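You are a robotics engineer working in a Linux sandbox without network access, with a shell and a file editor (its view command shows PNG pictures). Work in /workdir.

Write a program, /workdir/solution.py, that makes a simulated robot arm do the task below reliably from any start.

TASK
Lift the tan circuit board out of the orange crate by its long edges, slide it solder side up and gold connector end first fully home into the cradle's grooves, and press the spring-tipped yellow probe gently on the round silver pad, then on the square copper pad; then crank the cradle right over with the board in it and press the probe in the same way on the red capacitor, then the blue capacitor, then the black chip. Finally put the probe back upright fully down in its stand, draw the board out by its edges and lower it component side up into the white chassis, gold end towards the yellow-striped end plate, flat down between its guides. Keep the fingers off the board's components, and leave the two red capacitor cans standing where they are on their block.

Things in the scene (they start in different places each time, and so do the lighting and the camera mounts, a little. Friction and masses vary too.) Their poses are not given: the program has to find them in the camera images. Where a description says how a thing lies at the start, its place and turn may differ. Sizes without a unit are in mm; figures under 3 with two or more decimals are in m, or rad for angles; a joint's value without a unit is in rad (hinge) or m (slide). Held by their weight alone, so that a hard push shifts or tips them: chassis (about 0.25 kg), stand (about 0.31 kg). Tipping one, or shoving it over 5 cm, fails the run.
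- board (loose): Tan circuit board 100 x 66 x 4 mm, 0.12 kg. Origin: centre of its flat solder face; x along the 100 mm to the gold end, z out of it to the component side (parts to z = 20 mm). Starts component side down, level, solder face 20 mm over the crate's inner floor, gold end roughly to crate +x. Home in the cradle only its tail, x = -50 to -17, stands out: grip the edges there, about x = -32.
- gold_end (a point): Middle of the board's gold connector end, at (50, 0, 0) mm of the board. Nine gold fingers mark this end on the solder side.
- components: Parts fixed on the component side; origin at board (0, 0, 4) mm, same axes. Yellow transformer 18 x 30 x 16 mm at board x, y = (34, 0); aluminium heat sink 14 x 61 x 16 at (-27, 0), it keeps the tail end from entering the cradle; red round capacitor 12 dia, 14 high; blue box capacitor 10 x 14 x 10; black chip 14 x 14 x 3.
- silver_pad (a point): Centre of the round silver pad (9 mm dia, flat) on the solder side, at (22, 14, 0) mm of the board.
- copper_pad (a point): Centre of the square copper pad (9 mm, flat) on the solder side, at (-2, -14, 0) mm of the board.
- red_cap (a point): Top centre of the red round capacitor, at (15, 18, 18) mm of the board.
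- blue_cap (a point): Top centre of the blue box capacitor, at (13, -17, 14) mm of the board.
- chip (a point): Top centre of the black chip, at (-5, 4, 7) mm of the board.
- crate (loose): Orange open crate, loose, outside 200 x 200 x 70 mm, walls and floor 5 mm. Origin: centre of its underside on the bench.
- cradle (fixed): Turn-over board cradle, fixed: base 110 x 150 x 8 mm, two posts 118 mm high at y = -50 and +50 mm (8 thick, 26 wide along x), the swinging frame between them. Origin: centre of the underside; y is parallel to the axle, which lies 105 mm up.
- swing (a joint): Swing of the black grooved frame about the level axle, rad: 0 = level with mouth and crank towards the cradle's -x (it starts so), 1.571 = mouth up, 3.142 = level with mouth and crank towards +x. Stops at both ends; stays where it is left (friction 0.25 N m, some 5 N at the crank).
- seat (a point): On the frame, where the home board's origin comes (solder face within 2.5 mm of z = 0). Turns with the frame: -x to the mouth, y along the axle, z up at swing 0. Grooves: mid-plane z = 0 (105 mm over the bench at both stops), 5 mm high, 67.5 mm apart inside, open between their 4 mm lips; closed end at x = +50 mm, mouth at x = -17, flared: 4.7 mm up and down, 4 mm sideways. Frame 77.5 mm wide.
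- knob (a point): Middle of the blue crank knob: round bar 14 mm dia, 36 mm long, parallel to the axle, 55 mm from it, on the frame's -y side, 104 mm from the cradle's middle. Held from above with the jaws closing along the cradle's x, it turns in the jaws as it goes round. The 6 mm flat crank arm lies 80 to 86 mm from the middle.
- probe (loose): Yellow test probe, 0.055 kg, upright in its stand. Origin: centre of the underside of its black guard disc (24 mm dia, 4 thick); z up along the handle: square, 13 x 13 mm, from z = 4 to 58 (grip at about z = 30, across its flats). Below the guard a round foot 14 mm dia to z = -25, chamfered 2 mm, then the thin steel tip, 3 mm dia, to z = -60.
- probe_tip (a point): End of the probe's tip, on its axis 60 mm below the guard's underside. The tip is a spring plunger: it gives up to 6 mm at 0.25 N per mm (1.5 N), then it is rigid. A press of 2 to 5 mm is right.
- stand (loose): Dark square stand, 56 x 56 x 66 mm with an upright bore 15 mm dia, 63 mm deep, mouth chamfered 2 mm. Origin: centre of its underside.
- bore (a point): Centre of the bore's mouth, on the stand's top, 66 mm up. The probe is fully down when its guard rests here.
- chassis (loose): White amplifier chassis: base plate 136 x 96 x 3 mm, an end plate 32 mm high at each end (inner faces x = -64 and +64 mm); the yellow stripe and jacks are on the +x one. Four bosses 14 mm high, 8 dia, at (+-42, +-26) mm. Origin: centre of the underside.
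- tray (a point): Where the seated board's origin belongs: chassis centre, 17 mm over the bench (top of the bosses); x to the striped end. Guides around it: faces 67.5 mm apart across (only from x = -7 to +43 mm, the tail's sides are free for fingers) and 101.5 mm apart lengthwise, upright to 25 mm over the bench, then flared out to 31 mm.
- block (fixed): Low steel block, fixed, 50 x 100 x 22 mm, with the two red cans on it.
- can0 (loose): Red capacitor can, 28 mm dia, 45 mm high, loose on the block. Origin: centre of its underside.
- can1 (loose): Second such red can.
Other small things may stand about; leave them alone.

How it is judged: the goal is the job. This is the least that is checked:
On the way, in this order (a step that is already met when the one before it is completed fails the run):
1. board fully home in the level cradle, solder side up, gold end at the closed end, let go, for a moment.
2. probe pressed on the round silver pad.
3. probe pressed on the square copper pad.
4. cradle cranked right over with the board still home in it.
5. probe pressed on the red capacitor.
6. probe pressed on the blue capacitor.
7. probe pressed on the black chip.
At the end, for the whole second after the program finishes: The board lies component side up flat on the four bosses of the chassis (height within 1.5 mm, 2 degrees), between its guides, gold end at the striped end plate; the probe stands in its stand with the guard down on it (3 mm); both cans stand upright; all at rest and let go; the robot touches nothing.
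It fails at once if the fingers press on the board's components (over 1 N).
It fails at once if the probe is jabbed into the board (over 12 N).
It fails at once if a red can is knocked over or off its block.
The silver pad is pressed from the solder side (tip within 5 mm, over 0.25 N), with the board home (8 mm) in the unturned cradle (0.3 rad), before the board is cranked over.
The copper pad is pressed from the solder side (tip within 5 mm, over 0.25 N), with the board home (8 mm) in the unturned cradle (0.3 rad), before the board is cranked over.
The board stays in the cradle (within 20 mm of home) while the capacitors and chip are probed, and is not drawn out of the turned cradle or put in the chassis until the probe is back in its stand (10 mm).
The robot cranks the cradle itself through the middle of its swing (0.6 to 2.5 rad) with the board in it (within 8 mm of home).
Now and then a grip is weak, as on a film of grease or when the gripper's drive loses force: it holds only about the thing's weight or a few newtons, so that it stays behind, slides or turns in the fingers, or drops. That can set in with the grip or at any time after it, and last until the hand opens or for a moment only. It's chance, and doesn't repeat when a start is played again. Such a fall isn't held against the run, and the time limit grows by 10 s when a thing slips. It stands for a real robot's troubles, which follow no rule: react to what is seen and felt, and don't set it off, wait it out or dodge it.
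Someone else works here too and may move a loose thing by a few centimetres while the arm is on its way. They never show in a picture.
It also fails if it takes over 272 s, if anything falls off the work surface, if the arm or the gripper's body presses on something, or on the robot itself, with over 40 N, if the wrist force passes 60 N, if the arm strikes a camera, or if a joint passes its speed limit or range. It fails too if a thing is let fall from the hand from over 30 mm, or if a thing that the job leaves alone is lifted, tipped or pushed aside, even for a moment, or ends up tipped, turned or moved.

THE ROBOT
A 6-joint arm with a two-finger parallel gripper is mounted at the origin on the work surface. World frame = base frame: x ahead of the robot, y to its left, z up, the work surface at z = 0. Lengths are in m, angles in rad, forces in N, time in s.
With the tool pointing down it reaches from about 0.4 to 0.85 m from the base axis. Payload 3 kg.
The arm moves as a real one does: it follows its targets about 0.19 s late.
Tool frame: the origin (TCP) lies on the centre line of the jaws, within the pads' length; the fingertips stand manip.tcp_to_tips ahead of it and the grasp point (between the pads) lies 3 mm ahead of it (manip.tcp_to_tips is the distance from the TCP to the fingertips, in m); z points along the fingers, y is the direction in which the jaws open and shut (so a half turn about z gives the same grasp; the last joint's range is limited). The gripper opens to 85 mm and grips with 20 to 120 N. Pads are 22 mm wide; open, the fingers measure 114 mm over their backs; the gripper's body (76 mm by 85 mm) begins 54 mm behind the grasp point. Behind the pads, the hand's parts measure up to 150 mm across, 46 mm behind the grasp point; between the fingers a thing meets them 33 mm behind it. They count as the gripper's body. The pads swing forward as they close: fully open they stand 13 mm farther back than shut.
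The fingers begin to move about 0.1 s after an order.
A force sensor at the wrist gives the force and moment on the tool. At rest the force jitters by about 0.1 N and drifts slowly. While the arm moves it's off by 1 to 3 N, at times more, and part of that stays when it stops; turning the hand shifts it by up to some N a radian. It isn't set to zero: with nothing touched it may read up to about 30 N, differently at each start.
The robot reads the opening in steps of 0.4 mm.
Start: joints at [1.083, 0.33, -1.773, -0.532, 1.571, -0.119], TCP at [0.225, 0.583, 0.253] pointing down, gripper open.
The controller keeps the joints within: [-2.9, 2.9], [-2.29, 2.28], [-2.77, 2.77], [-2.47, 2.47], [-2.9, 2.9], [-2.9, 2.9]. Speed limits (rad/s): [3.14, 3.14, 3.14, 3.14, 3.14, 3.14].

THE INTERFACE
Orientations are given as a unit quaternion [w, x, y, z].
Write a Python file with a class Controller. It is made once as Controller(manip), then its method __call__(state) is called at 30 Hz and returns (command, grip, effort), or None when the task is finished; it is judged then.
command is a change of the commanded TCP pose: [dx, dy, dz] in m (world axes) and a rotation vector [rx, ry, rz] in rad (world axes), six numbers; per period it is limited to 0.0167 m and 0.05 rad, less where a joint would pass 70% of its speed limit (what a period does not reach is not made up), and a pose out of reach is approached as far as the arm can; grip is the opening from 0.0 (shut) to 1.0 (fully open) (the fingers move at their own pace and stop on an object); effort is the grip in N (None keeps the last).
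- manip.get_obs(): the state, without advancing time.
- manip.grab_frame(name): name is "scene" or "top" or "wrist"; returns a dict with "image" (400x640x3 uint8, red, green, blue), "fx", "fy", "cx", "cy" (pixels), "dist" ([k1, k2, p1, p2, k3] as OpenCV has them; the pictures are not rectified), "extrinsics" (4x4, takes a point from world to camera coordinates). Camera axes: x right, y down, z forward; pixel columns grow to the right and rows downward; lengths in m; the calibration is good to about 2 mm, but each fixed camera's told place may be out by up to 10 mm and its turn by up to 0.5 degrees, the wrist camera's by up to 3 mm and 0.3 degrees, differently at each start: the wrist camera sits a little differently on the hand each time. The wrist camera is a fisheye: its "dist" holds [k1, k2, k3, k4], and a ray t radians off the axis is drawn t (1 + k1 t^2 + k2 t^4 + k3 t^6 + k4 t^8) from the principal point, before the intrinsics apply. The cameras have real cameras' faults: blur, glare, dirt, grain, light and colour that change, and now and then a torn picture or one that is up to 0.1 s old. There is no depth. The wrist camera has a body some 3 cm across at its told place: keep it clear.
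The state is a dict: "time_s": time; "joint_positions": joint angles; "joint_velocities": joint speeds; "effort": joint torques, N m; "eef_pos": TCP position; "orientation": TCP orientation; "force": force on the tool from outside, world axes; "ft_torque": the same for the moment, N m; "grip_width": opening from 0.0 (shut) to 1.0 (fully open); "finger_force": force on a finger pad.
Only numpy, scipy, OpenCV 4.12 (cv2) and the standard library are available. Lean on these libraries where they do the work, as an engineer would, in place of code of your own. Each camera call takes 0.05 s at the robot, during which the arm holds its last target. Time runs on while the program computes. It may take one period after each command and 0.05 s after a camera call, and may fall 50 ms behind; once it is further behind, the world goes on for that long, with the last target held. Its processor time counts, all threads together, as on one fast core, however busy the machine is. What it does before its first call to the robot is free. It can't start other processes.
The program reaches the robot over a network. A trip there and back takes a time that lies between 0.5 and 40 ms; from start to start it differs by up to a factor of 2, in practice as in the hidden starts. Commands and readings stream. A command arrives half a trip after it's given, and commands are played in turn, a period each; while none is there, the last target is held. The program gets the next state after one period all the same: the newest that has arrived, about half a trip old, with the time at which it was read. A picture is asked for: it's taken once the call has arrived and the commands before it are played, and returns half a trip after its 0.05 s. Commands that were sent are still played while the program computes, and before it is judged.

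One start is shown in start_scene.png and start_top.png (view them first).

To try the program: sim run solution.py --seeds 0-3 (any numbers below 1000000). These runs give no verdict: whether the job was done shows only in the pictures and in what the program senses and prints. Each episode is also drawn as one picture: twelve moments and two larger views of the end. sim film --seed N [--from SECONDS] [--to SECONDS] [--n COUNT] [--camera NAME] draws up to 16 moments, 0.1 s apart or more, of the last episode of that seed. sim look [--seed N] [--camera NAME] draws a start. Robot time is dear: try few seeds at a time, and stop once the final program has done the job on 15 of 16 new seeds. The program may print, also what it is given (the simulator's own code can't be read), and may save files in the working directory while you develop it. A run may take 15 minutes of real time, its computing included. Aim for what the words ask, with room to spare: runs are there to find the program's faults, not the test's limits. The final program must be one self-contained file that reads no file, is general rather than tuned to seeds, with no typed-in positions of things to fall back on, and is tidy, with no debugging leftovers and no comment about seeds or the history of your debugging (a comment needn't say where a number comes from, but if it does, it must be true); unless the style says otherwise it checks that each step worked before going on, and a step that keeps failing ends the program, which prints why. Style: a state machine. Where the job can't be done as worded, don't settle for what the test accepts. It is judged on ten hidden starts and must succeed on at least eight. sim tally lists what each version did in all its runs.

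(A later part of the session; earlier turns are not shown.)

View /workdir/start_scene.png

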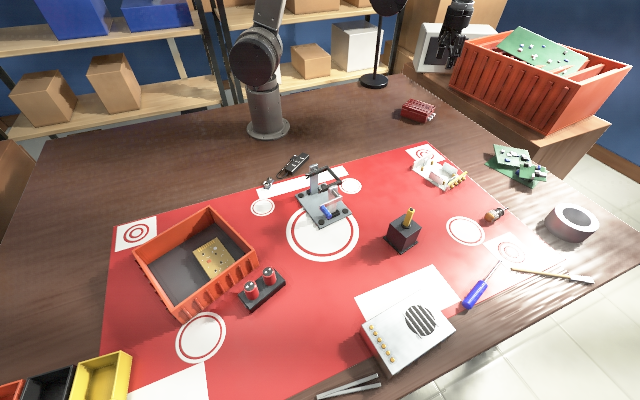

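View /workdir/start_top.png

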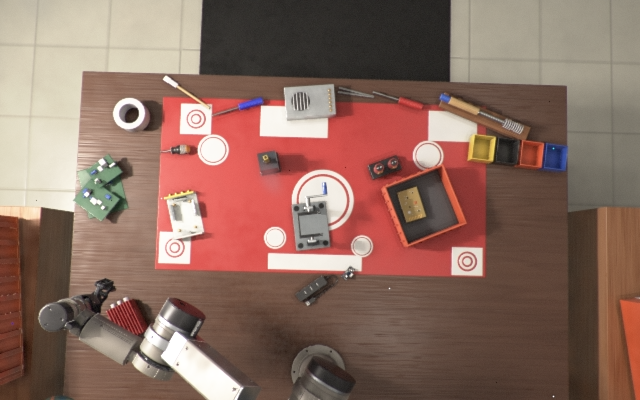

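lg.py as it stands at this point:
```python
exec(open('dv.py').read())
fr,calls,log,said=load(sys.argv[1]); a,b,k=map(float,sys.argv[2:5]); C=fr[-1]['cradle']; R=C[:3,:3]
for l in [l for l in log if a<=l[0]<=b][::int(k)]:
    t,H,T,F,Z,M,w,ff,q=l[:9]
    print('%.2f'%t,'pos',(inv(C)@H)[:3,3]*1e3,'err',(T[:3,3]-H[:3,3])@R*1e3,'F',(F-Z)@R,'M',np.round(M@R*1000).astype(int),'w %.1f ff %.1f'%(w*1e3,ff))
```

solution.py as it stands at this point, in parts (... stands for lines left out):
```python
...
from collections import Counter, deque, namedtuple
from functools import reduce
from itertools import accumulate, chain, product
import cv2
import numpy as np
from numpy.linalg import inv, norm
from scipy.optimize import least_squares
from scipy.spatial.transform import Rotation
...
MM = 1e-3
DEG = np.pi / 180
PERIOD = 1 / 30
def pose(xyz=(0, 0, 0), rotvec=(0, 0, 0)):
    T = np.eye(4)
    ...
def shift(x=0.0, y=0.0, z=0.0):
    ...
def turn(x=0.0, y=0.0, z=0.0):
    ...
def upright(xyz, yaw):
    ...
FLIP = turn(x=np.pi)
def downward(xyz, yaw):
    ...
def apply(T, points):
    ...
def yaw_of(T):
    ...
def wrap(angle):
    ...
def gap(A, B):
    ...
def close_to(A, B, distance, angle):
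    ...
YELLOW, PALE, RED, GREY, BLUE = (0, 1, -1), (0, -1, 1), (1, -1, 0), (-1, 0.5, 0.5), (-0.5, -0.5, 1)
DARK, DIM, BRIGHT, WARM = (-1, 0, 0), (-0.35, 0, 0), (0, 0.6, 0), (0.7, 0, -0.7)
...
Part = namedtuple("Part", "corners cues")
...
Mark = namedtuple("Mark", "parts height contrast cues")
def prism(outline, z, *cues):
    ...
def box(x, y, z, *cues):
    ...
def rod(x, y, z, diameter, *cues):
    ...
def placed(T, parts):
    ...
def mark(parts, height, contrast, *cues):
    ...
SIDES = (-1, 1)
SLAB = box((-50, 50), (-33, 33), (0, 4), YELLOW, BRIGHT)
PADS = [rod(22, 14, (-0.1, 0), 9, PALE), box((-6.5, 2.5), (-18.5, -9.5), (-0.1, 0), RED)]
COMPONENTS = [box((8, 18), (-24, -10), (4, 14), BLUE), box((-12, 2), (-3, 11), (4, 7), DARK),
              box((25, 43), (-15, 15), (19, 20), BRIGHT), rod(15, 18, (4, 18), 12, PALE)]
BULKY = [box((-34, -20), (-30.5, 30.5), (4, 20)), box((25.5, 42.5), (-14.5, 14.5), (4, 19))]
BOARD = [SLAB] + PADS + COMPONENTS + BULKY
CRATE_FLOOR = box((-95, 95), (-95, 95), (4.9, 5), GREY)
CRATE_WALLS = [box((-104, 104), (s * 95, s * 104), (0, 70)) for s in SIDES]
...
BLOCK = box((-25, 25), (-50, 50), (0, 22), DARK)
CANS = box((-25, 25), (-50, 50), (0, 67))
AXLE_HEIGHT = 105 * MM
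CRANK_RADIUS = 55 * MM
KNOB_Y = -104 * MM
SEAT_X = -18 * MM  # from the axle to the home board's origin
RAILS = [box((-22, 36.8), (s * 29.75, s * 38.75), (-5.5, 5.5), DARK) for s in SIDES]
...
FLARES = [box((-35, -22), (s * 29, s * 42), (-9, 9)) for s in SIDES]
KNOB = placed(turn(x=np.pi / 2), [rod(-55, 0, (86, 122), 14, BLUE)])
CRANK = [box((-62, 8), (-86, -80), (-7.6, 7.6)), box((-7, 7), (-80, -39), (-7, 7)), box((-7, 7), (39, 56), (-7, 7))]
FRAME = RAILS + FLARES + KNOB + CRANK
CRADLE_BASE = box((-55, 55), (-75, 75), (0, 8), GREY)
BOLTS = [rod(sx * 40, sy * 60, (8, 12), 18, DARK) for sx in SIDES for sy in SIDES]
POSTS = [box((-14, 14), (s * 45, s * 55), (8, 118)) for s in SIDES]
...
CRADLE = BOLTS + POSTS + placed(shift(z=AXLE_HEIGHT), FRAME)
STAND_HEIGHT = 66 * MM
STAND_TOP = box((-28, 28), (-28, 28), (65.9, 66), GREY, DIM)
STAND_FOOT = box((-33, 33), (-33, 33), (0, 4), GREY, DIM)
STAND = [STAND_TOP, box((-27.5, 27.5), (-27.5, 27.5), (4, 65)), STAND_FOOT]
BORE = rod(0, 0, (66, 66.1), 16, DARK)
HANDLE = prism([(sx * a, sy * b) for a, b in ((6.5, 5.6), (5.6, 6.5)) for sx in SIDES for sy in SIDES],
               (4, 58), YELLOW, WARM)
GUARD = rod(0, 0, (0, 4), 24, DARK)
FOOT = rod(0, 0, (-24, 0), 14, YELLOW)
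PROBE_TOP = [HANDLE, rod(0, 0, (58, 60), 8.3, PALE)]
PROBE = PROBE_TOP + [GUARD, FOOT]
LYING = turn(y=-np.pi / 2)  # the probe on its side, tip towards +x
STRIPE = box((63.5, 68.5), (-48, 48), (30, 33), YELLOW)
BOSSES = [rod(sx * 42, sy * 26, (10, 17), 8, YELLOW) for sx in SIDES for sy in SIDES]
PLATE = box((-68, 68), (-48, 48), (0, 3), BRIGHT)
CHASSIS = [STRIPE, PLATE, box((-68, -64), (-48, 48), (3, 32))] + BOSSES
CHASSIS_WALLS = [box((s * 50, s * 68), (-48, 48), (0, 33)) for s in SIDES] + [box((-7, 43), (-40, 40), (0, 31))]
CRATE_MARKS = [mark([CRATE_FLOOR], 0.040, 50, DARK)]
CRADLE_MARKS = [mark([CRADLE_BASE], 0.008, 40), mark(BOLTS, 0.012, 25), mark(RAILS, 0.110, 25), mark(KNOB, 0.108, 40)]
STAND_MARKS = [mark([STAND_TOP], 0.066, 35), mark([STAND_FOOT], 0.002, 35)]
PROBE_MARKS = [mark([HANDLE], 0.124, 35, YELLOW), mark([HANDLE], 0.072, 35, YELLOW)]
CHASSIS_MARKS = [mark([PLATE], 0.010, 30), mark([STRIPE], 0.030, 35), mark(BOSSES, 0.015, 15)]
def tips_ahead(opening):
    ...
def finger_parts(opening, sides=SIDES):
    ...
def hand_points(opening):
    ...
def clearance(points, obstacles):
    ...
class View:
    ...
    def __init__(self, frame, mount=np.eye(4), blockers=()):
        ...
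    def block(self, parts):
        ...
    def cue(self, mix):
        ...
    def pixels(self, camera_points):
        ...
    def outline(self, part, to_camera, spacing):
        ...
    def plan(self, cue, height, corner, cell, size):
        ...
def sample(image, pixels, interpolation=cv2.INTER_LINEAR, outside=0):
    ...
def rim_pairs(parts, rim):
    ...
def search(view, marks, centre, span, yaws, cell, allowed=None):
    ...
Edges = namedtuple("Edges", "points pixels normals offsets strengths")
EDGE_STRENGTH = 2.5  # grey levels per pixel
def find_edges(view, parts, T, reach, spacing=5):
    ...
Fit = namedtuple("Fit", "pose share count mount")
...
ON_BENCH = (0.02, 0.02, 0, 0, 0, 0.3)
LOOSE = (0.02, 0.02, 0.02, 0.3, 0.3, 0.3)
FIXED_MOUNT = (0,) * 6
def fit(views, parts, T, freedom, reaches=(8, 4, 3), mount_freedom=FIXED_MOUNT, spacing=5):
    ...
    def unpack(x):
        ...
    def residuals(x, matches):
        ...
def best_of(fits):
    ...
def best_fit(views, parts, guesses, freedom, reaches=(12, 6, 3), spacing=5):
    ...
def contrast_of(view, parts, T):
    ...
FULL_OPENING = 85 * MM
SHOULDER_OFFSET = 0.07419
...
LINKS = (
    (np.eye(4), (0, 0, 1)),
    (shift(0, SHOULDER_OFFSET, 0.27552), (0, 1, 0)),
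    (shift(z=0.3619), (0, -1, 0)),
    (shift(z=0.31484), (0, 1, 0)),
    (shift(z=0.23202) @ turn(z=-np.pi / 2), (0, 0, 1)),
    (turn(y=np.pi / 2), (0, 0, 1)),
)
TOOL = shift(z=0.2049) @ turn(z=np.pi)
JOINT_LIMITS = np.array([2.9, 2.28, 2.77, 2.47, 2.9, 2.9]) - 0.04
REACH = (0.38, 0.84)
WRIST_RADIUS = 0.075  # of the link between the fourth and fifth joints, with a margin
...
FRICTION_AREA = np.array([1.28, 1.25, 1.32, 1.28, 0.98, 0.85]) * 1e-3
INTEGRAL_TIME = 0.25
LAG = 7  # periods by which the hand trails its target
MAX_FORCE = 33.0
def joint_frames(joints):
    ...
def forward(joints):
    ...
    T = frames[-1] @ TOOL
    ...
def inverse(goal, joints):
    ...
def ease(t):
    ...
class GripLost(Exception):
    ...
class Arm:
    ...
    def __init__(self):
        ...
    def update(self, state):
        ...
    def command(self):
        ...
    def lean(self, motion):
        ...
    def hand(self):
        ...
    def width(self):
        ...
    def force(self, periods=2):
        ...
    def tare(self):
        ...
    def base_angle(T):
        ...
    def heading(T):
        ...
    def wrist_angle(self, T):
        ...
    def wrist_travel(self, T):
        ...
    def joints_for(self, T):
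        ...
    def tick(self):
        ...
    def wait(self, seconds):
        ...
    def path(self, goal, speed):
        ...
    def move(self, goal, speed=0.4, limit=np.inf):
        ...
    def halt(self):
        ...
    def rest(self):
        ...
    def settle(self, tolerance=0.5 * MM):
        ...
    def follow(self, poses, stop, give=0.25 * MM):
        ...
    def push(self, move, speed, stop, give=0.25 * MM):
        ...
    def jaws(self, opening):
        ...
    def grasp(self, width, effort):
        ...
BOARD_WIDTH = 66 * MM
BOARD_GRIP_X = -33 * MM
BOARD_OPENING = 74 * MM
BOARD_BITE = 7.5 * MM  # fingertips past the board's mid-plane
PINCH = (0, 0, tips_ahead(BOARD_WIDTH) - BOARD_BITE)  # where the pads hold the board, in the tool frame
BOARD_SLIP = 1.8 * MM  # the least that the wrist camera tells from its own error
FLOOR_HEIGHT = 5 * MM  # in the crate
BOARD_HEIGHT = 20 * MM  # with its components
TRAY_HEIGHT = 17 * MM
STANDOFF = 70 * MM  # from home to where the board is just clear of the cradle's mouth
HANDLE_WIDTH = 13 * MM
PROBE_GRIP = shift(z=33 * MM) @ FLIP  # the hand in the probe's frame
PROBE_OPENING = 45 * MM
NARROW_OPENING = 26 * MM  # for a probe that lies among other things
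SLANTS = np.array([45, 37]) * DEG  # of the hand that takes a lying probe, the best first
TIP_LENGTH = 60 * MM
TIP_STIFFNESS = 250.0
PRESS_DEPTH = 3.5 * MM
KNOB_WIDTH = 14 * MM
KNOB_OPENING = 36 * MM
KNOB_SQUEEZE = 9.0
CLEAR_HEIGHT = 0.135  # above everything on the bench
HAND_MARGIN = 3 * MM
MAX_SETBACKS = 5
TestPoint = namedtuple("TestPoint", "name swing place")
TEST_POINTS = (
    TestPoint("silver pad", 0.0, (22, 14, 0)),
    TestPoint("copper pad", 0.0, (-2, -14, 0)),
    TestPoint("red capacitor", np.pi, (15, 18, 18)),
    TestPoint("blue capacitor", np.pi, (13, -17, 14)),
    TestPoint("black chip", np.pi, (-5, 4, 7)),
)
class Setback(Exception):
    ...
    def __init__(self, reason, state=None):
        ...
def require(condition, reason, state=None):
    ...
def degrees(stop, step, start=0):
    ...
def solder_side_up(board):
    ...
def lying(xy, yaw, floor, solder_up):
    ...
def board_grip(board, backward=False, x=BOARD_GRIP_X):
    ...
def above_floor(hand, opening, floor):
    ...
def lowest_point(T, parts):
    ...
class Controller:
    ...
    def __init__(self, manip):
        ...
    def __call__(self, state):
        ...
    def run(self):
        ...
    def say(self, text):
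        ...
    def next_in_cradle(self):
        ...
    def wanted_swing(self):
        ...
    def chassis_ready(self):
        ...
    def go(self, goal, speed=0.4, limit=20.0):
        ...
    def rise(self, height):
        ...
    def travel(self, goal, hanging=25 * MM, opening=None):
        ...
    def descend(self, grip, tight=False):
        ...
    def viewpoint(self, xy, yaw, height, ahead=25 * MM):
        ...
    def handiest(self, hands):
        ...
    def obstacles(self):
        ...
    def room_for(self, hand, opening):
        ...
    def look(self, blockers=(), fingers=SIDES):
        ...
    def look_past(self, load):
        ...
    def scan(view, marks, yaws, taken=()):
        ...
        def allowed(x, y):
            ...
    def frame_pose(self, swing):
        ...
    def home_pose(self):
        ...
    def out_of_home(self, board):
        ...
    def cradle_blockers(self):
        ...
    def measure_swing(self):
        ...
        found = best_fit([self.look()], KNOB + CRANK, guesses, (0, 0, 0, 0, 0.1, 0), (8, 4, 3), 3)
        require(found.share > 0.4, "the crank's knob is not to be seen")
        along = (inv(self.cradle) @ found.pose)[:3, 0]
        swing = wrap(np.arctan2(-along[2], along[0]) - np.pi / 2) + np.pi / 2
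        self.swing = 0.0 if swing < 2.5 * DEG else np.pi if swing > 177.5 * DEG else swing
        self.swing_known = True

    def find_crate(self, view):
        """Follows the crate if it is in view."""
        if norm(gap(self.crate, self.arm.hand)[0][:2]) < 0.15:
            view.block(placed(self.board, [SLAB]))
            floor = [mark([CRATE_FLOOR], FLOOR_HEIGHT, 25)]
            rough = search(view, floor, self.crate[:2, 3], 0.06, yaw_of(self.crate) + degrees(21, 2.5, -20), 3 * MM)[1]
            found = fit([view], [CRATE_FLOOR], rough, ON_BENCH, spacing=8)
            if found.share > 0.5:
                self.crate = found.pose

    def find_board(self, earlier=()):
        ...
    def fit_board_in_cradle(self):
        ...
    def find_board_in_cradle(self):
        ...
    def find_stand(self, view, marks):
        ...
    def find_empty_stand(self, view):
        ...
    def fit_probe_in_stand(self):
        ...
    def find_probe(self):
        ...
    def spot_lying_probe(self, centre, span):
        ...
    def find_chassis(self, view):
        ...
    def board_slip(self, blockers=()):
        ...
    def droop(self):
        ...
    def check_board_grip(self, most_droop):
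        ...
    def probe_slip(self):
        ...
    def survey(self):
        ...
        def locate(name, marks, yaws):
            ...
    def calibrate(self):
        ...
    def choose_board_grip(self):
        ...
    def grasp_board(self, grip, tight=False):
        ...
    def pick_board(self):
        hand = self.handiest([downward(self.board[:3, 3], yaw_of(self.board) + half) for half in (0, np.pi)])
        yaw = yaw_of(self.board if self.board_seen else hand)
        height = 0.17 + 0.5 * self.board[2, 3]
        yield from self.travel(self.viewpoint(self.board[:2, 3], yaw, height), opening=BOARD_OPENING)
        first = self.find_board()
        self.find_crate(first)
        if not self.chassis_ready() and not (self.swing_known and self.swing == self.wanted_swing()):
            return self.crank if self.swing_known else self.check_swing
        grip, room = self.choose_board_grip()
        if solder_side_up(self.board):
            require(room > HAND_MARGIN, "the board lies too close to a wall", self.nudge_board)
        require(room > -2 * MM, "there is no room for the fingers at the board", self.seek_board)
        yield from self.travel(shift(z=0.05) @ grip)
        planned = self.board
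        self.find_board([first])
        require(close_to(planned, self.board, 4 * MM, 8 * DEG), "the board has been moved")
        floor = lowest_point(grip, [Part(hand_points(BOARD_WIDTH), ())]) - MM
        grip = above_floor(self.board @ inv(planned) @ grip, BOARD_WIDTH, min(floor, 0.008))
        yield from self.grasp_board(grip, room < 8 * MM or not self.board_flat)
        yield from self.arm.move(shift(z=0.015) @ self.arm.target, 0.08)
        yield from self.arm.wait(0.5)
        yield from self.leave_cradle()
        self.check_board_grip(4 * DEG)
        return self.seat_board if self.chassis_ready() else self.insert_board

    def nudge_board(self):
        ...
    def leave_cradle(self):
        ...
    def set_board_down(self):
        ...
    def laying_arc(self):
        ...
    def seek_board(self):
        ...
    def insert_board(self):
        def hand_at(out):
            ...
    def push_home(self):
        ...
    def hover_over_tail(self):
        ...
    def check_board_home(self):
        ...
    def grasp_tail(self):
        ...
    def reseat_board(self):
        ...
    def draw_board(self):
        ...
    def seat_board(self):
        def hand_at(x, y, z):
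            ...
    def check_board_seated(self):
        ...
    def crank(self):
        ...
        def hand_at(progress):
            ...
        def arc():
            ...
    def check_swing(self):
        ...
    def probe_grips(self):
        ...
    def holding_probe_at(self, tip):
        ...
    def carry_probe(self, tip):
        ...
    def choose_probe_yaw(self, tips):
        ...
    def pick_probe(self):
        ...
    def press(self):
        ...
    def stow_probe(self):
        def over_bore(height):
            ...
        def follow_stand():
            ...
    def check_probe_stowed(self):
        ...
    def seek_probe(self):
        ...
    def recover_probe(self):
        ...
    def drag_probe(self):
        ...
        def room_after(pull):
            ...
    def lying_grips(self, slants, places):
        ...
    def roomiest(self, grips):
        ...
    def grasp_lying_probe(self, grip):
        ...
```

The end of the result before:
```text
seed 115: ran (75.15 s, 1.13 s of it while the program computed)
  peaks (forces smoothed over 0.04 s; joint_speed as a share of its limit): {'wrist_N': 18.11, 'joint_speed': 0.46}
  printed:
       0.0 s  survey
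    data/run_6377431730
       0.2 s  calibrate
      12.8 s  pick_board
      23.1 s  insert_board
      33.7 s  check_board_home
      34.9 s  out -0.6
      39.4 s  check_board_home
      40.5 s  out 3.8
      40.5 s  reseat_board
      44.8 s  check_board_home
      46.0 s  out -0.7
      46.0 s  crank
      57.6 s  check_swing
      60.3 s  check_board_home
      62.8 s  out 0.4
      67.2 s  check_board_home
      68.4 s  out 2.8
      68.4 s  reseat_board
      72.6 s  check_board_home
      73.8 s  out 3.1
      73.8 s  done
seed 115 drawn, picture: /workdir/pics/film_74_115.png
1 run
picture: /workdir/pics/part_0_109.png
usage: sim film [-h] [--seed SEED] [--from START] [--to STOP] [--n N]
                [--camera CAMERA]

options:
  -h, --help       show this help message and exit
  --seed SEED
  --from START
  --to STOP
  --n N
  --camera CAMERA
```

```bash
cd /workdir && python lg.py 6377431730 70.9 72.7 2; echo; python lg.py 6377431730 43 44.9 2; python - <<'E'
exec(open('dv.py').read())
fr,calls,log,said=load('6377431730')
for l in log:
    if 70.5<l[0]<72.5: print('%.2f'%l[0],'want',(l[9]-l[8])*1e3,'sent',(l[10]-l[8])*1e3)
E
```

View /workdir/pics/part_0_109.png

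```text
70.92 pos [ 53.83   1.15 111.93] err [-0.05 -0.34  0.31] F [0.23 1.   6.24] M [ 360 -314   40] w 63.9 ff 47.7
70.99 pos [ 53.83   1.17 111.9 ] err [-0.05 -0.35  0.46] F [-0.69 -3.18  0.1 ] M [-556 -240  285] w 63.9 ff 49.2
71.06 pos [ 53.85   1.16 111.91] err [-0.07 -0.34  1.  ] F [ 0.15 -3.22 -0.71] M [-543 -422  228] w 64.7 ff 27.0
71.12 pos [ 53.84   1.16 111.91] err [-0.06 -0.34  1.12] F [ 0.12 -2.36 -0.12] M [-368 -418  195] w 65.8 ff 3.3
71.19 pos [ 53.84   1.17 111.9 ] err [-0.06 -0.35  1.13] F [ 0.11 -1.92 -0.07] M [-311 -417  164] w 65.8 ff 2.3
71.26 pos [ 53.83   1.14 112.2 ] err [-0.05 -0.33  0.84] F [-0.16 -1.58  0.03] M [-260 -400  151] w 65.8 ff 2.2
71.33 pos [ 53.88   1.41 112.26] err [-0.1  -0.6   0.77] F [-0.11 -1.8   0.  ] M [-306 -418  175] w 65.8 ff 2.2
71.39 pos [ 53.86   1.35 112.51] err [-0.08 -0.53  0.52] F [ 0.19 -1.1   0.08] M [-105 -375  144] w 65.8 ff 2.0
71.46 pos [ 53.8    0.95 112.9 ] err [-0.35 -0.13  0.14] F [-0.02 -0.03  0.36] M [  18 -374  119] w 65.8 ff 0.8
71.53 pos [ 53.78   0.86 113.03] err [-0.99 -0.04  0.  ] F [-0.43 -0.51  0.13] M [ -37 -368  137] w 65.8 ff 1.4
71.59 pos [ 53.78   0.85 113.06] err [-1.65 -0.03 -0.02] F [-0.3  -0.52  0.07] M [ -33 -376  134] w 65.8 ff 2.2
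71.66 pos [ 53.78   0.85 113.06] err [-2.31 -0.03 -0.02] F [-0.19 -0.42  0.21] M [ -41 -358  146] w 65.8 ff 2.3
71.72 pos [ 53.75   0.84 113.06] err [-2.94 -0.02 -0.03] F [ 0.21 -0.7   0.09] M [ -60 -435  149] w 65.8 ff 2.3
71.79 pos [ 53.05   0.85 113.06] err [-2.9  -0.03 -0.02] F [-0.46 -1.01 -0.05] M [-161 -437  155] w 65.8 ff 2.3
71.86 pos [ 52.17   0.85 113.07] err [-2.68 -0.03 -0.03] F [-0.33 -1.51  0.28] M [-195 -423  144] w 65.8 ff 2.4
71.92 pos [ 51.28   0.86 113.07] err [-2.45 -0.04 -0.03] F [ 0.11 -1.82  0.12] M [-233 -416  166] w 65.8 ff 2.5
71.99 pos [ 50.42   0.87 113.06] err [-1.92 -0.06 -0.03] F [ 0.55 -2.15  0.11] M [-290 -419  145] w 65.8 ff 2.5
72.06 pos [ 49.63   0.88 113.07] err [-1.13 -0.08 -0.03] F [ 0.13 -2.2   0.07] M [-314 -426  155] w 65.8 ff 2.6
72.12 pos [ 49.     0.89 113.07] err [-0.5  -0.1  -0.04] F [ 0.13 -2.3   0.19] M [-337 -435  163] w 65.8 ff 2.7
72.19 pos [ 48.63   0.9  113.06] err [-0.13 -0.13 -0.03] F [ 0.15 -2.43 -0.02] M [-367 -409  152] w 65.8 ff 2.8
72.26 pos [ 48.47   0.9  113.03] err [ 0.03 -0.14  0.01] F [ 0.04 -2.39  0.86] M [-393 -412  151] w 65.8 ff 2.8
72.33 pos [ 48.42   1.07 112.59] err [ 0.08 -0.31  0.45] F [-0.37 -2.3   0.21] M [-412 -409  155] w 65.8 ff 2.5
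72.39 pos [ 48.41   1.17 112.35] err [ 0.09 -0.41  0.68] F [-0.01  0.24 -0.36] M [  67 -385  127] w 67.9 ff 0.0
72.46 pos [ 48.41   1.19 112.27] err [ 0.09 -0.43  0.76] F [-0.17 -0.1  -0.05] M [  50 -384  112] w 73.8 ff 0.0
72.53 pos [ 48.41   1.19 112.27] err [ 0.09 -0.43  0.77] F [-0.12 -0.06  0.05] M [  39 -391  113] w 74.2 ff 0.0
72.59 pos [ 48.42   1.2  112.26] err [ 0.08 -0.44  0.77] F [-0.17 -0.08  0.03] M [  49 -383  108] w 74.2 ff 0.0
72.66 pos [ 48.41   1.2  112.27] err [ 0.09 -0.44  3.37] F [-0.23  0.02 -0.09] M [  47 -383  116] w 74.2 ff 0.0

43.00 pos [-54.7    0.64 112.06] err [-0.11 -0.2   0.18] F [1.81 2.78 7.96] M [ 710 -752   -6] w 63.9 ff 47.4
43.07 pos [-54.69   0.64 112.06] err [-0.12 -0.2   0.18] F [1.77 2.98 7.99] M [ 704 -753   -3] w 63.9 ff 47.4
43.13 pos [-54.7    0.66 112.04] err [-0.11 -0.21  0.6 ] F [-0.18 -0.22  1.48] M [ -13 -356 -122] w 63.9 ff 49.3
43.20 pos [-54.69   0.67 112.03] err [-0.12 -0.22  1.01] F [ 0.29  0.1  -0.26] M [  58 -413  -86] w 65.0 ff 13.9
43.27 pos [-54.7    0.68 112.02] err [-0.12 -0.23  1.02] F [ 0.1  -0.11 -0.04] M [ 101 -405  -96] w 65.4 ff 12.5
43.33 pos [-54.65   0.77 111.95] err [-0.16 -0.33  1.09] F [ 0.06 -0.11 -0.12] M [  29 -360 -116] w 65.4 ff 12.2
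43.40 pos [-54.51   1.09 111.95] err [-0.3  -0.64  1.09] F [-0.41 -2.15 -0.15] M [-337 -299 -165] w 65.4 ff 12.2
43.47 pos [-54.5    1.14 112.19] err [-0.31 -0.7   0.84] F [-0.06 -1.92  0.06] M [-265 -377 -152] w 65.4 ff 12.2
43.53 pos [-54.63   0.84 112.58] err [-0.18 -0.4   0.46] F [ 0.22  0.15 -0.36] M [  79 -386  -87] w 65.4 ff 12.1
43.60 pos [-54.72   0.64 112.82] err [ 0.57 -0.2   0.21] F [-0.08 -0.02 -0.52] M [ 107 -383  -94] w 65.4 ff 12.1
43.67 pos [-54.71   0.62 112.88] err [ 1.23 -0.17  0.15] F [ 0.1   0.17 -0.33] M [ 111 -381  -89] w 65.4 ff 12.1
43.73 pos [-54.73   0.6  112.94] err [ 1.91 -0.15  0.1 ] F [ 0.07  0.21 -0.57] M [  85 -383 -102] w 65.4 ff 12.1
43.80 pos [-54.65   0.57 112.98] err [ 2.5  -0.12  0.05] F [-0.48 -0.19 -0.44] M [  81 -327 -100] w 65.4 ff 12.1
43.87 pos [-53.86   0.57 112.92] err [ 2.37 -0.12  0.12] F [-0.   -0.87  0.23] M [  58 -369 -109] w 65.4 ff 12.1
43.93 pos [-52.89   0.82 112.78] err [ 2.07 -0.38  0.25] F [-0.51  0.49  0.16] M [  89 -353 -103] w 65.4 ff 12.1
44.00 pos [-52.02   0.87 112.75] err [ 1.86 -0.43  0.28] F [-0.13 -0.57 -0.15] M [  20 -357 -136] w 65.4 ff 12.1
44.07 pos [-51.21   0.9  112.7 ] err [ 1.71 -0.45  0.34] F [-0.23  0.03 -0.39] M [ -17 -337 -130] w 65.4 ff 12.1
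44.13 pos [-50.48   0.87 112.7 ] err [ 1.65 -0.42  0.34] F [-0.37 -0.35  0.31] M [  19 -344 -130] w 65.4 ff 12.1
44.20 pos [-49.8    0.86 112.68] err [ 1.3  -0.41  0.35] F [-1.07 -0.12  0.25] M [  78 -184 -106] w 65.4 ff 12.1
44.27 pos [-49.16   0.85 112.67] err [ 0.66 -0.41  0.37] F [-1.01  0.16  0.08] M [  71 -203 -111] w 65.4 ff 12.1
44.33 pos [-48.66   0.85 112.65] err [ 0.16 -0.4   0.38] F [-0.98 -0.35  0.28] M [  79 -193 -106] w 65.4 ff 12.1
44.40 pos [-48.38   0.85 112.63] err [-0.12 -0.41  0.4 ] F [-1.14 -0.    0.28] M [  86 -197 -118] w 65.4 ff 12.1
44.47 pos [-48.24   0.85 112.61] err [-0.26 -0.41  0.42] F [-1.1   0.08  0.31] M [ 109 -195 -116] w 65.4 ff 12.1
44.53 pos [-48.21   0.85 112.62] err [-0.29 -0.4   0.42] F [-1.    0.27  0.27] M [ 122 -196 -109] w 65.4 ff 12.1
44.60 pos [-48.2    0.85 112.61] err [-0.3  -0.4   0.42] F [-0.02 -0.04  0.06] M [  65 -384 -105] w 67.6 ff 0.0
44.67 pos [-48.2    0.85 112.61] err [-0.3  -0.4   0.42] F [-0.04 -0.04  0.21] M [  68 -388 -107] w 73.8 ff 0.0
44.73 pos [-48.19   0.86 112.6 ] err [-0.31 -0.41  0.43] F [ 0.03 -0.09  0.26] M [  73 -363 -121] w 74.2 ff 0.0
44.80 pos [-48.19   0.84 112.62] err [-0.31 -0.4   0.42] F [ 0.06 -0.04  0.18] M [  72 -378  -78] w 74.2 ff 0.0
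44.87 pos [-48.19   0.84 112.62] err [-0.31 -0.39  3.02] F [-0.11 -0.11  0.26] M [  70 -381  -98] w 74.2 ff 0.0
70.53 want [-1.05  0.58  0.57 -0.53  2.45 -1.14] sent [-0.98  3.59 -0.98 -4.56  1.39 -1.1 ]
70.56 want [-1.07  0.14  0.66  0.04  2.46 -1.14] sent [-1.    3.15 -0.89 -3.99  1.4  -1.1 ]
70.59 want [-1.08 -0.18  0.7   0.46  2.46 -1.13] sent [-1.01  2.83 -0.84 -3.57  1.4  -1.1 ]
70.62 want [-1.08 -0.4   0.75  0.73  2.45 -1.14] sent [-1.02  2.61 -0.8  -3.3   1.39 -1.11]
70.66 want [-1.1  -0.53  0.77  0.91  2.46 -1.13] sent [-1.04  2.48 -0.77 -3.12  1.4  -1.1 ]
70.69 want [-1.07 -0.63  0.8   1.03  2.47 -1.14] sent [-1.01  2.38 -0.74 -2.99  1.4  -1.11]
70.72 want [-1.1  -0.69  0.81  1.12  2.45 -1.14] sent [-1.04  2.31 -0.73 -2.91  1.39 -1.12]
70.76 want [-1.1  -0.72  0.81  1.18  2.47 -1.14] sent [-1.04  2.28 -0.73 -2.84  1.41 -1.11]
70.79 want [-1.09 -0.75  0.82  1.21  2.46 -1.14] sent [-1.03  2.25 -0.71 -2.81  1.39 -1.11]
70.83 want [-1.1  -0.73  0.79  1.29  2.48 -1.16] sent [-1.04  2.27 -0.75 -2.73  1.42 -1.13]
70.86 want [-1.09 -0.75  0.78  1.28  2.48 -1.17] sent [-1.03  2.25 -0.76 -2.73  1.42 -1.14]
70.89 want [-1.08 -0.75  0.79  1.27  2.48 -1.16] sent [-1.03  2.25 -0.74 -2.75  1.42 -1.13]
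70.92 want [-1.08 -0.74  0.79  1.27  2.47 -1.16] sent [-1.03  2.25 -0.74 -2.74  1.41 -1.13]
70.96 want [-1.08 -0.73  0.79  1.28  2.5  -1.16] sent [-1.03  2.27 -0.74 -2.74  1.44 -1.14]
70.99 want [-1.08 -1.29  0.87  1.84  2.47 -1.12] sent [-1.03 -8.2   9.8   7.89  1.4  -1.1 ]
71.03 want [-1.09 -2.43  1.01  3.16  2.47 -1.1 ] sent [-1.04 -8.02  8.54  7.87  1.4  -1.08]
71.06 want [-1.11 -3.58  1.19  4.46  2.43 -1.12] sent [-1.06 -8.02  7.51  8.01  1.36 -1.1 ]
71.09 want [-1.1  -4.09  1.27  5.05  2.43 -1.12] sent [-1.05 -7.55  6.54  7.59  1.37 -1.1 ]
71.12 want [-1.08 -4.1   1.26  5.05  2.43 -1.13] sent [-1.03 -6.69  5.63  6.71  1.37 -1.11]
71.16 want [-1.1  -4.1   1.28  5.05  2.44 -1.12] sent [-1.05 -5.95  4.86  5.96  1.37 -1.1 ]
71.19 want [-1.09 -4.1   1.27  5.03  2.44 -1.13] sent [-1.04 -5.3   4.17  5.29  1.37 -1.11]
71.22 want [-1.09 -3.92  1.29  5.01  2.45 -1.14] sent [-1.04 -4.56  3.6   4.69  1.38 -1.11]
71.26 want [-1.09 -3.14  1.28  4.41  2.45 -1.12] sent [-1.04 -3.29  3.07  3.6   1.38 -1.09]
71.29 want [-1.1  -2.38  1.28  2.99  2.43 -1.14] sent [-1.05 -2.12  2.63  1.75  1.37 -1.12]
71.33 want [-1.09 -1.76  1.26  1.95  2.44 -1.13] sent [-1.04 -1.14  2.23  0.34  1.38 -1.11]
71.36 want [-1.08 -1.26  1.28  1.34  2.45 -1.14] sent [-1.03 -0.32  1.91 -0.59  1.38 -1.11]
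71.39 want [-1.08 -0.9   1.    0.95  2.45 -1.13] sent [-1.03  0.31  1.35 -1.25  1.39 -1.11]
71.42 want [-1.08 -0.64  0.45  0.66  2.46 -1.14] sent [-1.03  0.82  0.54 -1.78  1.4  -1.12]
71.46 want [-1.8  -0.44  0.19  0.56  2.46 -1.85] sent [-9.81  1.21  0.07 -2.1   1.39 -6.37]
71.49 want [-2.51 -0.3   0.09  0.52  2.46 -2.56] sent [-9.45  1.53 -0.22 -2.31  1.4  -6.48]
71.53 want [-3.22 -0.22  0.07  0.52  2.45 -3.27] sent [-9.22  1.77 -0.4  -2.47  1.39 -6.65]
71.56 want [-3.93 -0.18  0.08  0.53  2.45 -3.98] sent [-9.13  1.94 -0.53 -2.6   1.39 -6.91]
71.59 want [-4.65 -0.16  0.1   0.55  2.46 -4.67] sent [-9.14  2.08 -0.64 -2.7   1.4  -7.21]
71.62 want [-5.36 -0.15  0.1   0.56  2.45 -5.4 ] sent [-9.25  2.19 -0.74 -2.79  1.39 -7.59]
71.66 want [-6.06 -0.14  0.13  0.55  2.46 -6.12] sent [-9.42  2.29 -0.8  -2.89  1.4  -8.02]
71.69 want [-6.77 -0.15  0.12  0.55  2.45 -6.84] sent [-9.68  2.36 -0.89 -2.96  1.39 -8.48]
71.72 want [-7.42 -0.13  0.14  0.57  2.43 -7.53] sent [-9.94  2.44 -0.94 -3.01  1.37 -8.96]
71.76 want [-7.44 -0.13  0.14  0.57  2.44 -7.06] sent [-9.62  2.49 -1.   -3.07  1.37 -8.29]
71.79 want [-7.32 -0.13  0.16  0.6   2.44 -6.2 ] sent [-9.2   2.86 -1.03 -3.41  1.38 -7.26]
71.83 want [-7.11 -0.1   0.17  0.59  2.44 -6.09] sent [-8.73  2.89 -1.06 -3.42  1.38 -7.01]
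71.86 want [-6.85 -0.1   0.2   0.62  2.45 -6.05] sent [-8.25  2.9  -1.07 -3.39  1.38 -6.84]
71.89 want [-6.6  -0.1   0.2   0.64  2.43 -5.92] sent [-7.8   2.89 -1.11 -3.3   1.36 -6.6 ]
71.92 want [-6.35 -0.08  0.24  0.64  2.44 -5.81] sent [-7.39 12.65 -1.1  -3.3   1.38 -6.4 ]
71.96 want [-6.11 -0.07  0.26  0.65  2.43 -5.76] sent [-7.   11.36 -1.11 -3.3   1.37 -6.27]
71.99 want [-5.2  -0.08  0.28  0.67  2.43 -5.02] sent [-5.96 10.23 -1.11 -3.29  1.36 -5.46]
72.03 want [-4.32 -0.05  0.3   0.67  2.43 -4.29] sent [-4.97  9.29 -1.11 -3.29  1.36 -4.66]
72.06 want [-3.47 -0.05  0.31  0.68  2.41 -3.55] sent [-4.03  8.44 -1.11 -3.3   1.35 -3.87]
72.09 want [-2.71 -0.05  0.33  0.7   2.42 -2.89] sent [-3.19  7.71 -1.1  -3.27  1.36 -3.16]
72.12 want [-2.13 -0.03  0.35  0.72  2.42 -2.38] sent [-2.54  7.09 -1.1  -3.26  1.36 -2.61]
72.16 want [-1.66 -0.04  0.37  0.73  2.42 -1.99] sent [-2.    6.53 -1.09 -3.26  1.36 -2.19]
72.19 want [-1.32 -0.03  0.41  0.75  2.43 -1.71] sent [-1.62  6.07 -1.06 -3.24  1.36 -1.88]
72.22 want [-1.11  0.02  0.44  0.76  2.44 -1.5 ] sent [-1.36  5.7  -1.04 -3.23  1.37 -1.64]
72.26 want [-0.96 -0.13  0.4   0.8   2.43 -1.36] sent [-1.17  5.19 -1.08 -3.2   1.36 -1.49]
72.29 want [-0.88 -0.66  0.41  0.76  2.43 -1.25] sent [-1.06  4.35 -1.08 -3.24  1.36 -1.35]
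72.33 want [-0.8  -1.06  0.42  0.77  2.44 -1.18] sent [-0.95  3.68 -1.07 -3.23  1.37 -1.26]
72.36 want [-0.78 -1.33  0.43  0.77  2.44 -1.14] sent [-0.89  3.18 -1.07 -3.24  1.37 -1.21]
72.39 want [-0.75 -1.53  0.45  0.71  2.45 -1.12] sent [-0.84  2.78 -1.05 -3.29  1.38 -1.18]
72.42 want [-0.76 -1.67  0.44  0.73  2.46 -1.12] sent [-0.84  2.46 -1.07 -3.27  1.39 -1.17]
72.46 want [-0.75 -1.72  0.44  0.73  2.46 -1.12] sent [-0.81  2.26 -1.07 -3.27  1.4  -1.16]
72.49 want [-0.76 -1.72  0.46  0.74  2.47 -1.12] sent [-0.8   2.13 -1.06 -3.27  1.4  -1.15]
```

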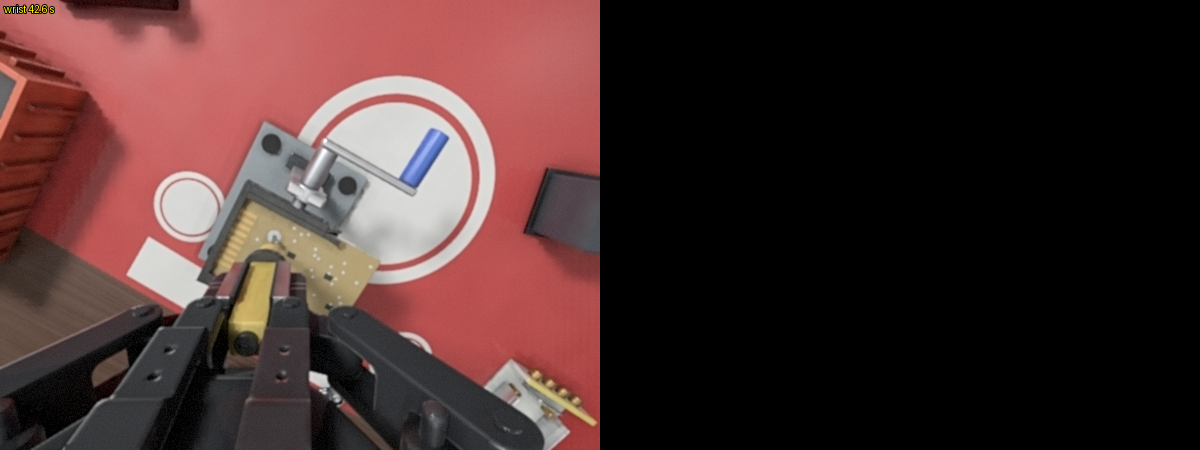

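```bash
cd /workdir && python - <<'E'
exec(open('dv.py').read())
for id in '3729180909 3729157164 4124871415 4490284201 4490412984 6377431730'.split():
    fr,calls,log,said=load(id)
    t=np.array([l[0] for l in log]); ff=np.array([l[7] for l in log]); w=np.array([l[6] for l in log])
    on=np.where((ff[1:]>40)&(ff[:-1]<=40)&(w[1:]>0.06))[0]+1; out=[]; last=-9
    for i in on:
        if t[i]-last>2 and log[i][1][2,3]>0.1: out.append('t%.0f:%s'%(t[i],np.round(ff[i+4:i+26:5]).astype(int)))
        last=t[i]
    print(id,' '.join(out))
E
sim tally | tail -30
```

```text
3729180909 t52:[48 48 49 50 50] t56:[49 49 49 49 49] t61:[48 24 22 22 22] t64:[50]
3729157164 t65:[48 48 49 50 50] t70:[48 48 48  0  0] t74:[47 47 47 47 48]
4124871415 t51:[48 48 49 50 50] t56:[49 49 49 49 49] t61:[47 47 47 47 48]
4490284201 t52:[48 48 49 50 50] t58:[49 49 49 49 50] t62:[48 48 49 50 50]
4490412984 t128:[48  7  6  6  6] t130:[49 49 49 49 50]
6377431730 t37:[49 49 49 50 50] t43:[47 13 12 12 12] t65:[49 17 15 15 15] t71:[48  3  3  1  2]
versions 1-11: 41 runs
version 12, exp.py: 4 runs, on seeds 15-18; peak wrist force 21 N, highest fall 8 mm, largest shift of a thing to be left alone 2 mm
version 13, exp.py: 4 runs, on seeds 15,19-21; peak wrist force 53 N, highest fall 76 mm, largest shift of a thing to be left alone 0 mm
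version 14, exp19.py: 1 runs, on seeds 19; peak wrist force 24 N, highest fall 0 mm, largest shift of a thing to be left alone 0 mm
version 15, exp21.py: 1 runs, on seeds 21; peak wrist force 17 N, highest fall 159 mm, largest shift of a thing to be left alone 0 mm
version 16, exp22.py: 1 runs, on seeds 22; peak wrist force 4 N, highest fall 110 mm, largest shift of a thing to be left alone 0 mm
version 17, exp15.py: 1 runs, on seeds 15; peak wrist force 16 N, highest fall 96 mm, largest shift of a thing to be left alone 0 mm
version 18, exp19.py: 1 runs, on seeds 19; peak wrist force 18 N, highest fall 0 mm, largest shift of a thing to be left alone 0 mm
version 19, exp21.py: 1 runs, on seeds 21; peak wrist force 14 N, highest fall 163 mm, largest shift of a thing to be left alone 0 mm
version 20, exp15.py: 1 runs, on seeds 15; peak wrist force 12 N, highest fall 94 mm, largest shift of a thing to be left alone 0 mm
version 21, dev.py: 1 runs, on seeds 23; peak wrist force 25 N, highest fall 0 mm, largest shift of a thing to be left alone 0 mm
version 22, solution.py as it stands: 16 runs, on seeds 100-115; peak wrist force 26 N, highest fall 1 mm, largest shift of a thing to be left alone 0 mm
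version 23, exp.py: 1 runs, on seeds 115; peak wrist force 18 N, highest fall 0 mm, largest shift of a thing to be left alone 0 mm
```

```bash
cd /workdir && sim tally --help 2>&1 | head; python - <<'E'
exec(open('dv.py').read())
for id in '3429599409 3430507020 3431495783 3430498964'.split():
    fr,calls,log,said=load(id)
    F=np.array([norm(l[3]-l[4]) for l in log]); t=np.array([l[0] for l in log])
    st=lambda x:[s for u,s in said if u<=x][-1][:14]
    print(id,[(float(round(t[i],1)),round(F[i]),st(t[i])) for i in range(10,len(F)) if F[i]>7 and F[i]==F[max(0,i-30):i+30].max()])
    print('   crate',[show(c[4][0]) for c in calls if c[0]=='find_crate'])
ims=[cv2.imread('pics/film_45_%d.png'%s)[675:] for s in (15,16,17,18)]
tile([cv2.resize(i,None,fx=.8,fy=.8) for i in ims],2)
E
```

View /workdir/m.png

```text
usage: sim tally [-h] [program]

positional arguments:
  program

options:
  -h, --help  show this help message and exit
3429599409 [(19.2, 13, 'pick_board'), (28.6, 9, 'insert_board'), (35.8, 18, 'crank'), (37.8, 11, 'crank'), (39.9, 8, 'crank'), (41.4, 19, 'check_swing'), (51.2, 7, 'seek_board'), (62.9, 20, 'reseat_board'), (67.8, 19, 'reseat_board'), (72.9, 19, 'reseat_board'), (77.8, 20, 'reseat_board'), (82.7, 20, 'reseat_board')]
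   crate ['(472.2 -326.1 0.0 yaw 43.90)']
3430507020 [(17.0, 14, 'pick_board'), (26.6, 10, 'insert_board'), (44.6, 9, 'stow_probe')]
   crate ['(510.4 264.8 0.0 yaw 14.13)']
3431495783 [(20.8, 13, 'pick_board')]
   crate ['(522.0 -328.8 0.0 yaw 44.13)']
3430498964 [(19.3, 16, 'pick_board'), (38.3, 22, 'crank'), (40.5, 16, 'crank'), (42.2, 7, 'crank'), (44.6, 23, 'check_swing'), (78.7, 23, 'pick_board'), (91.1, 10, 'seat_board')]
   crate ['(470.8 371.7 0.0 yaw 70.26)', '(470.5 371.9 0.0 yaw 70.26)']
```

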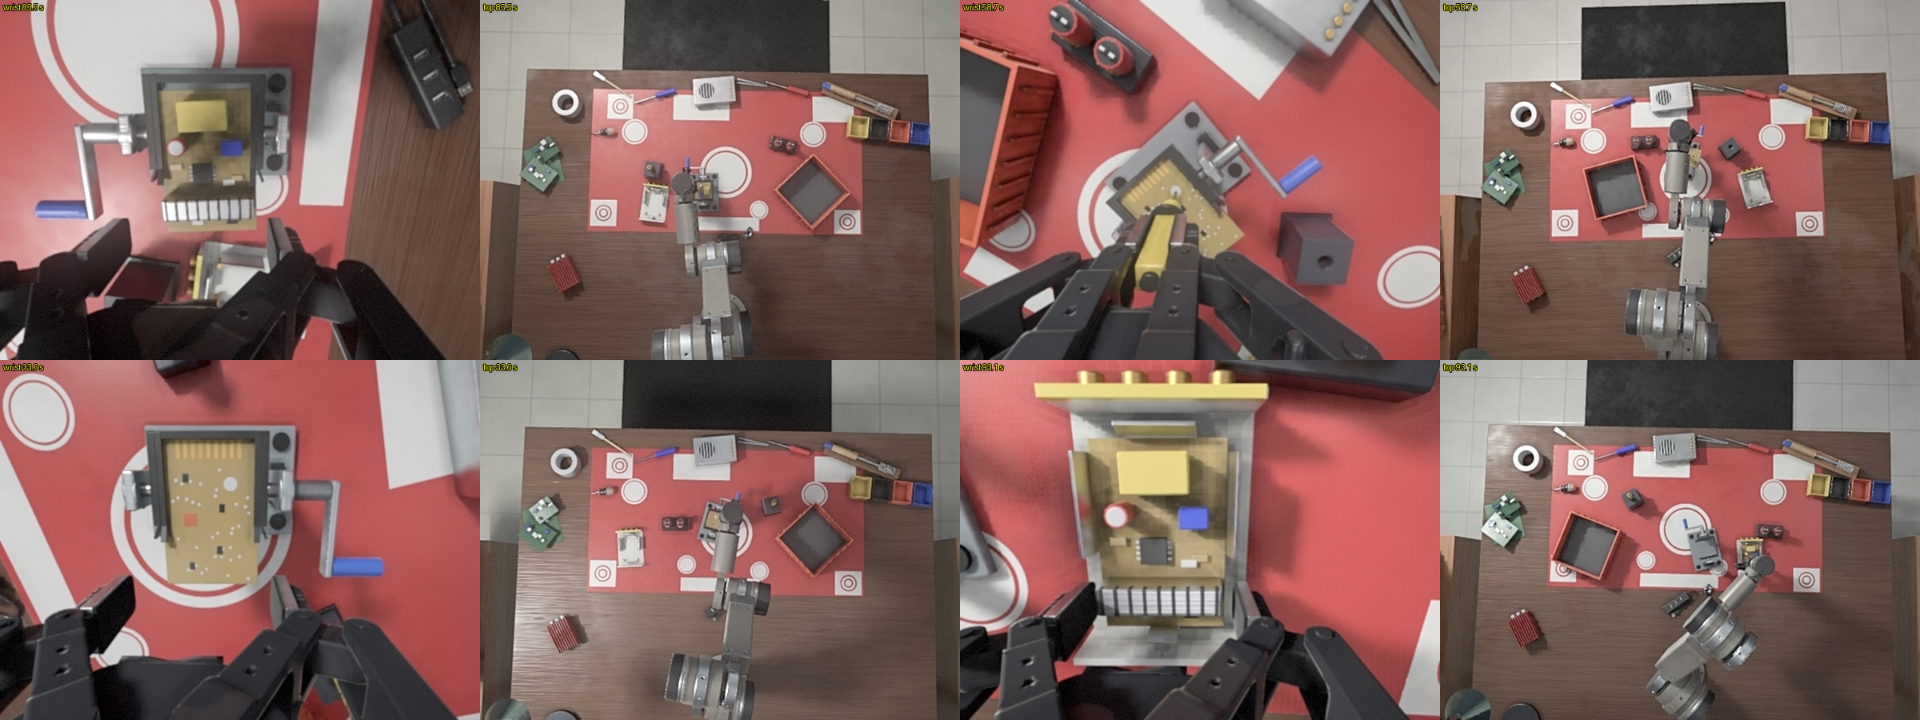

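```bash
cd /workdir && cmp solution.py final_v1.py && echo unchanged; grep -n -i -E "seed|debug|open\(|pickle|todo|_show" solution.py; grep -n "print(" solution.py; wc -l solution.py; rm -rf q exp*.py out*.txt final_v1.py
```

```text
unchanged
804:        print(f"{self.arm.state['time_s']:6.1f} s  {text}")
1572 solution.py
```

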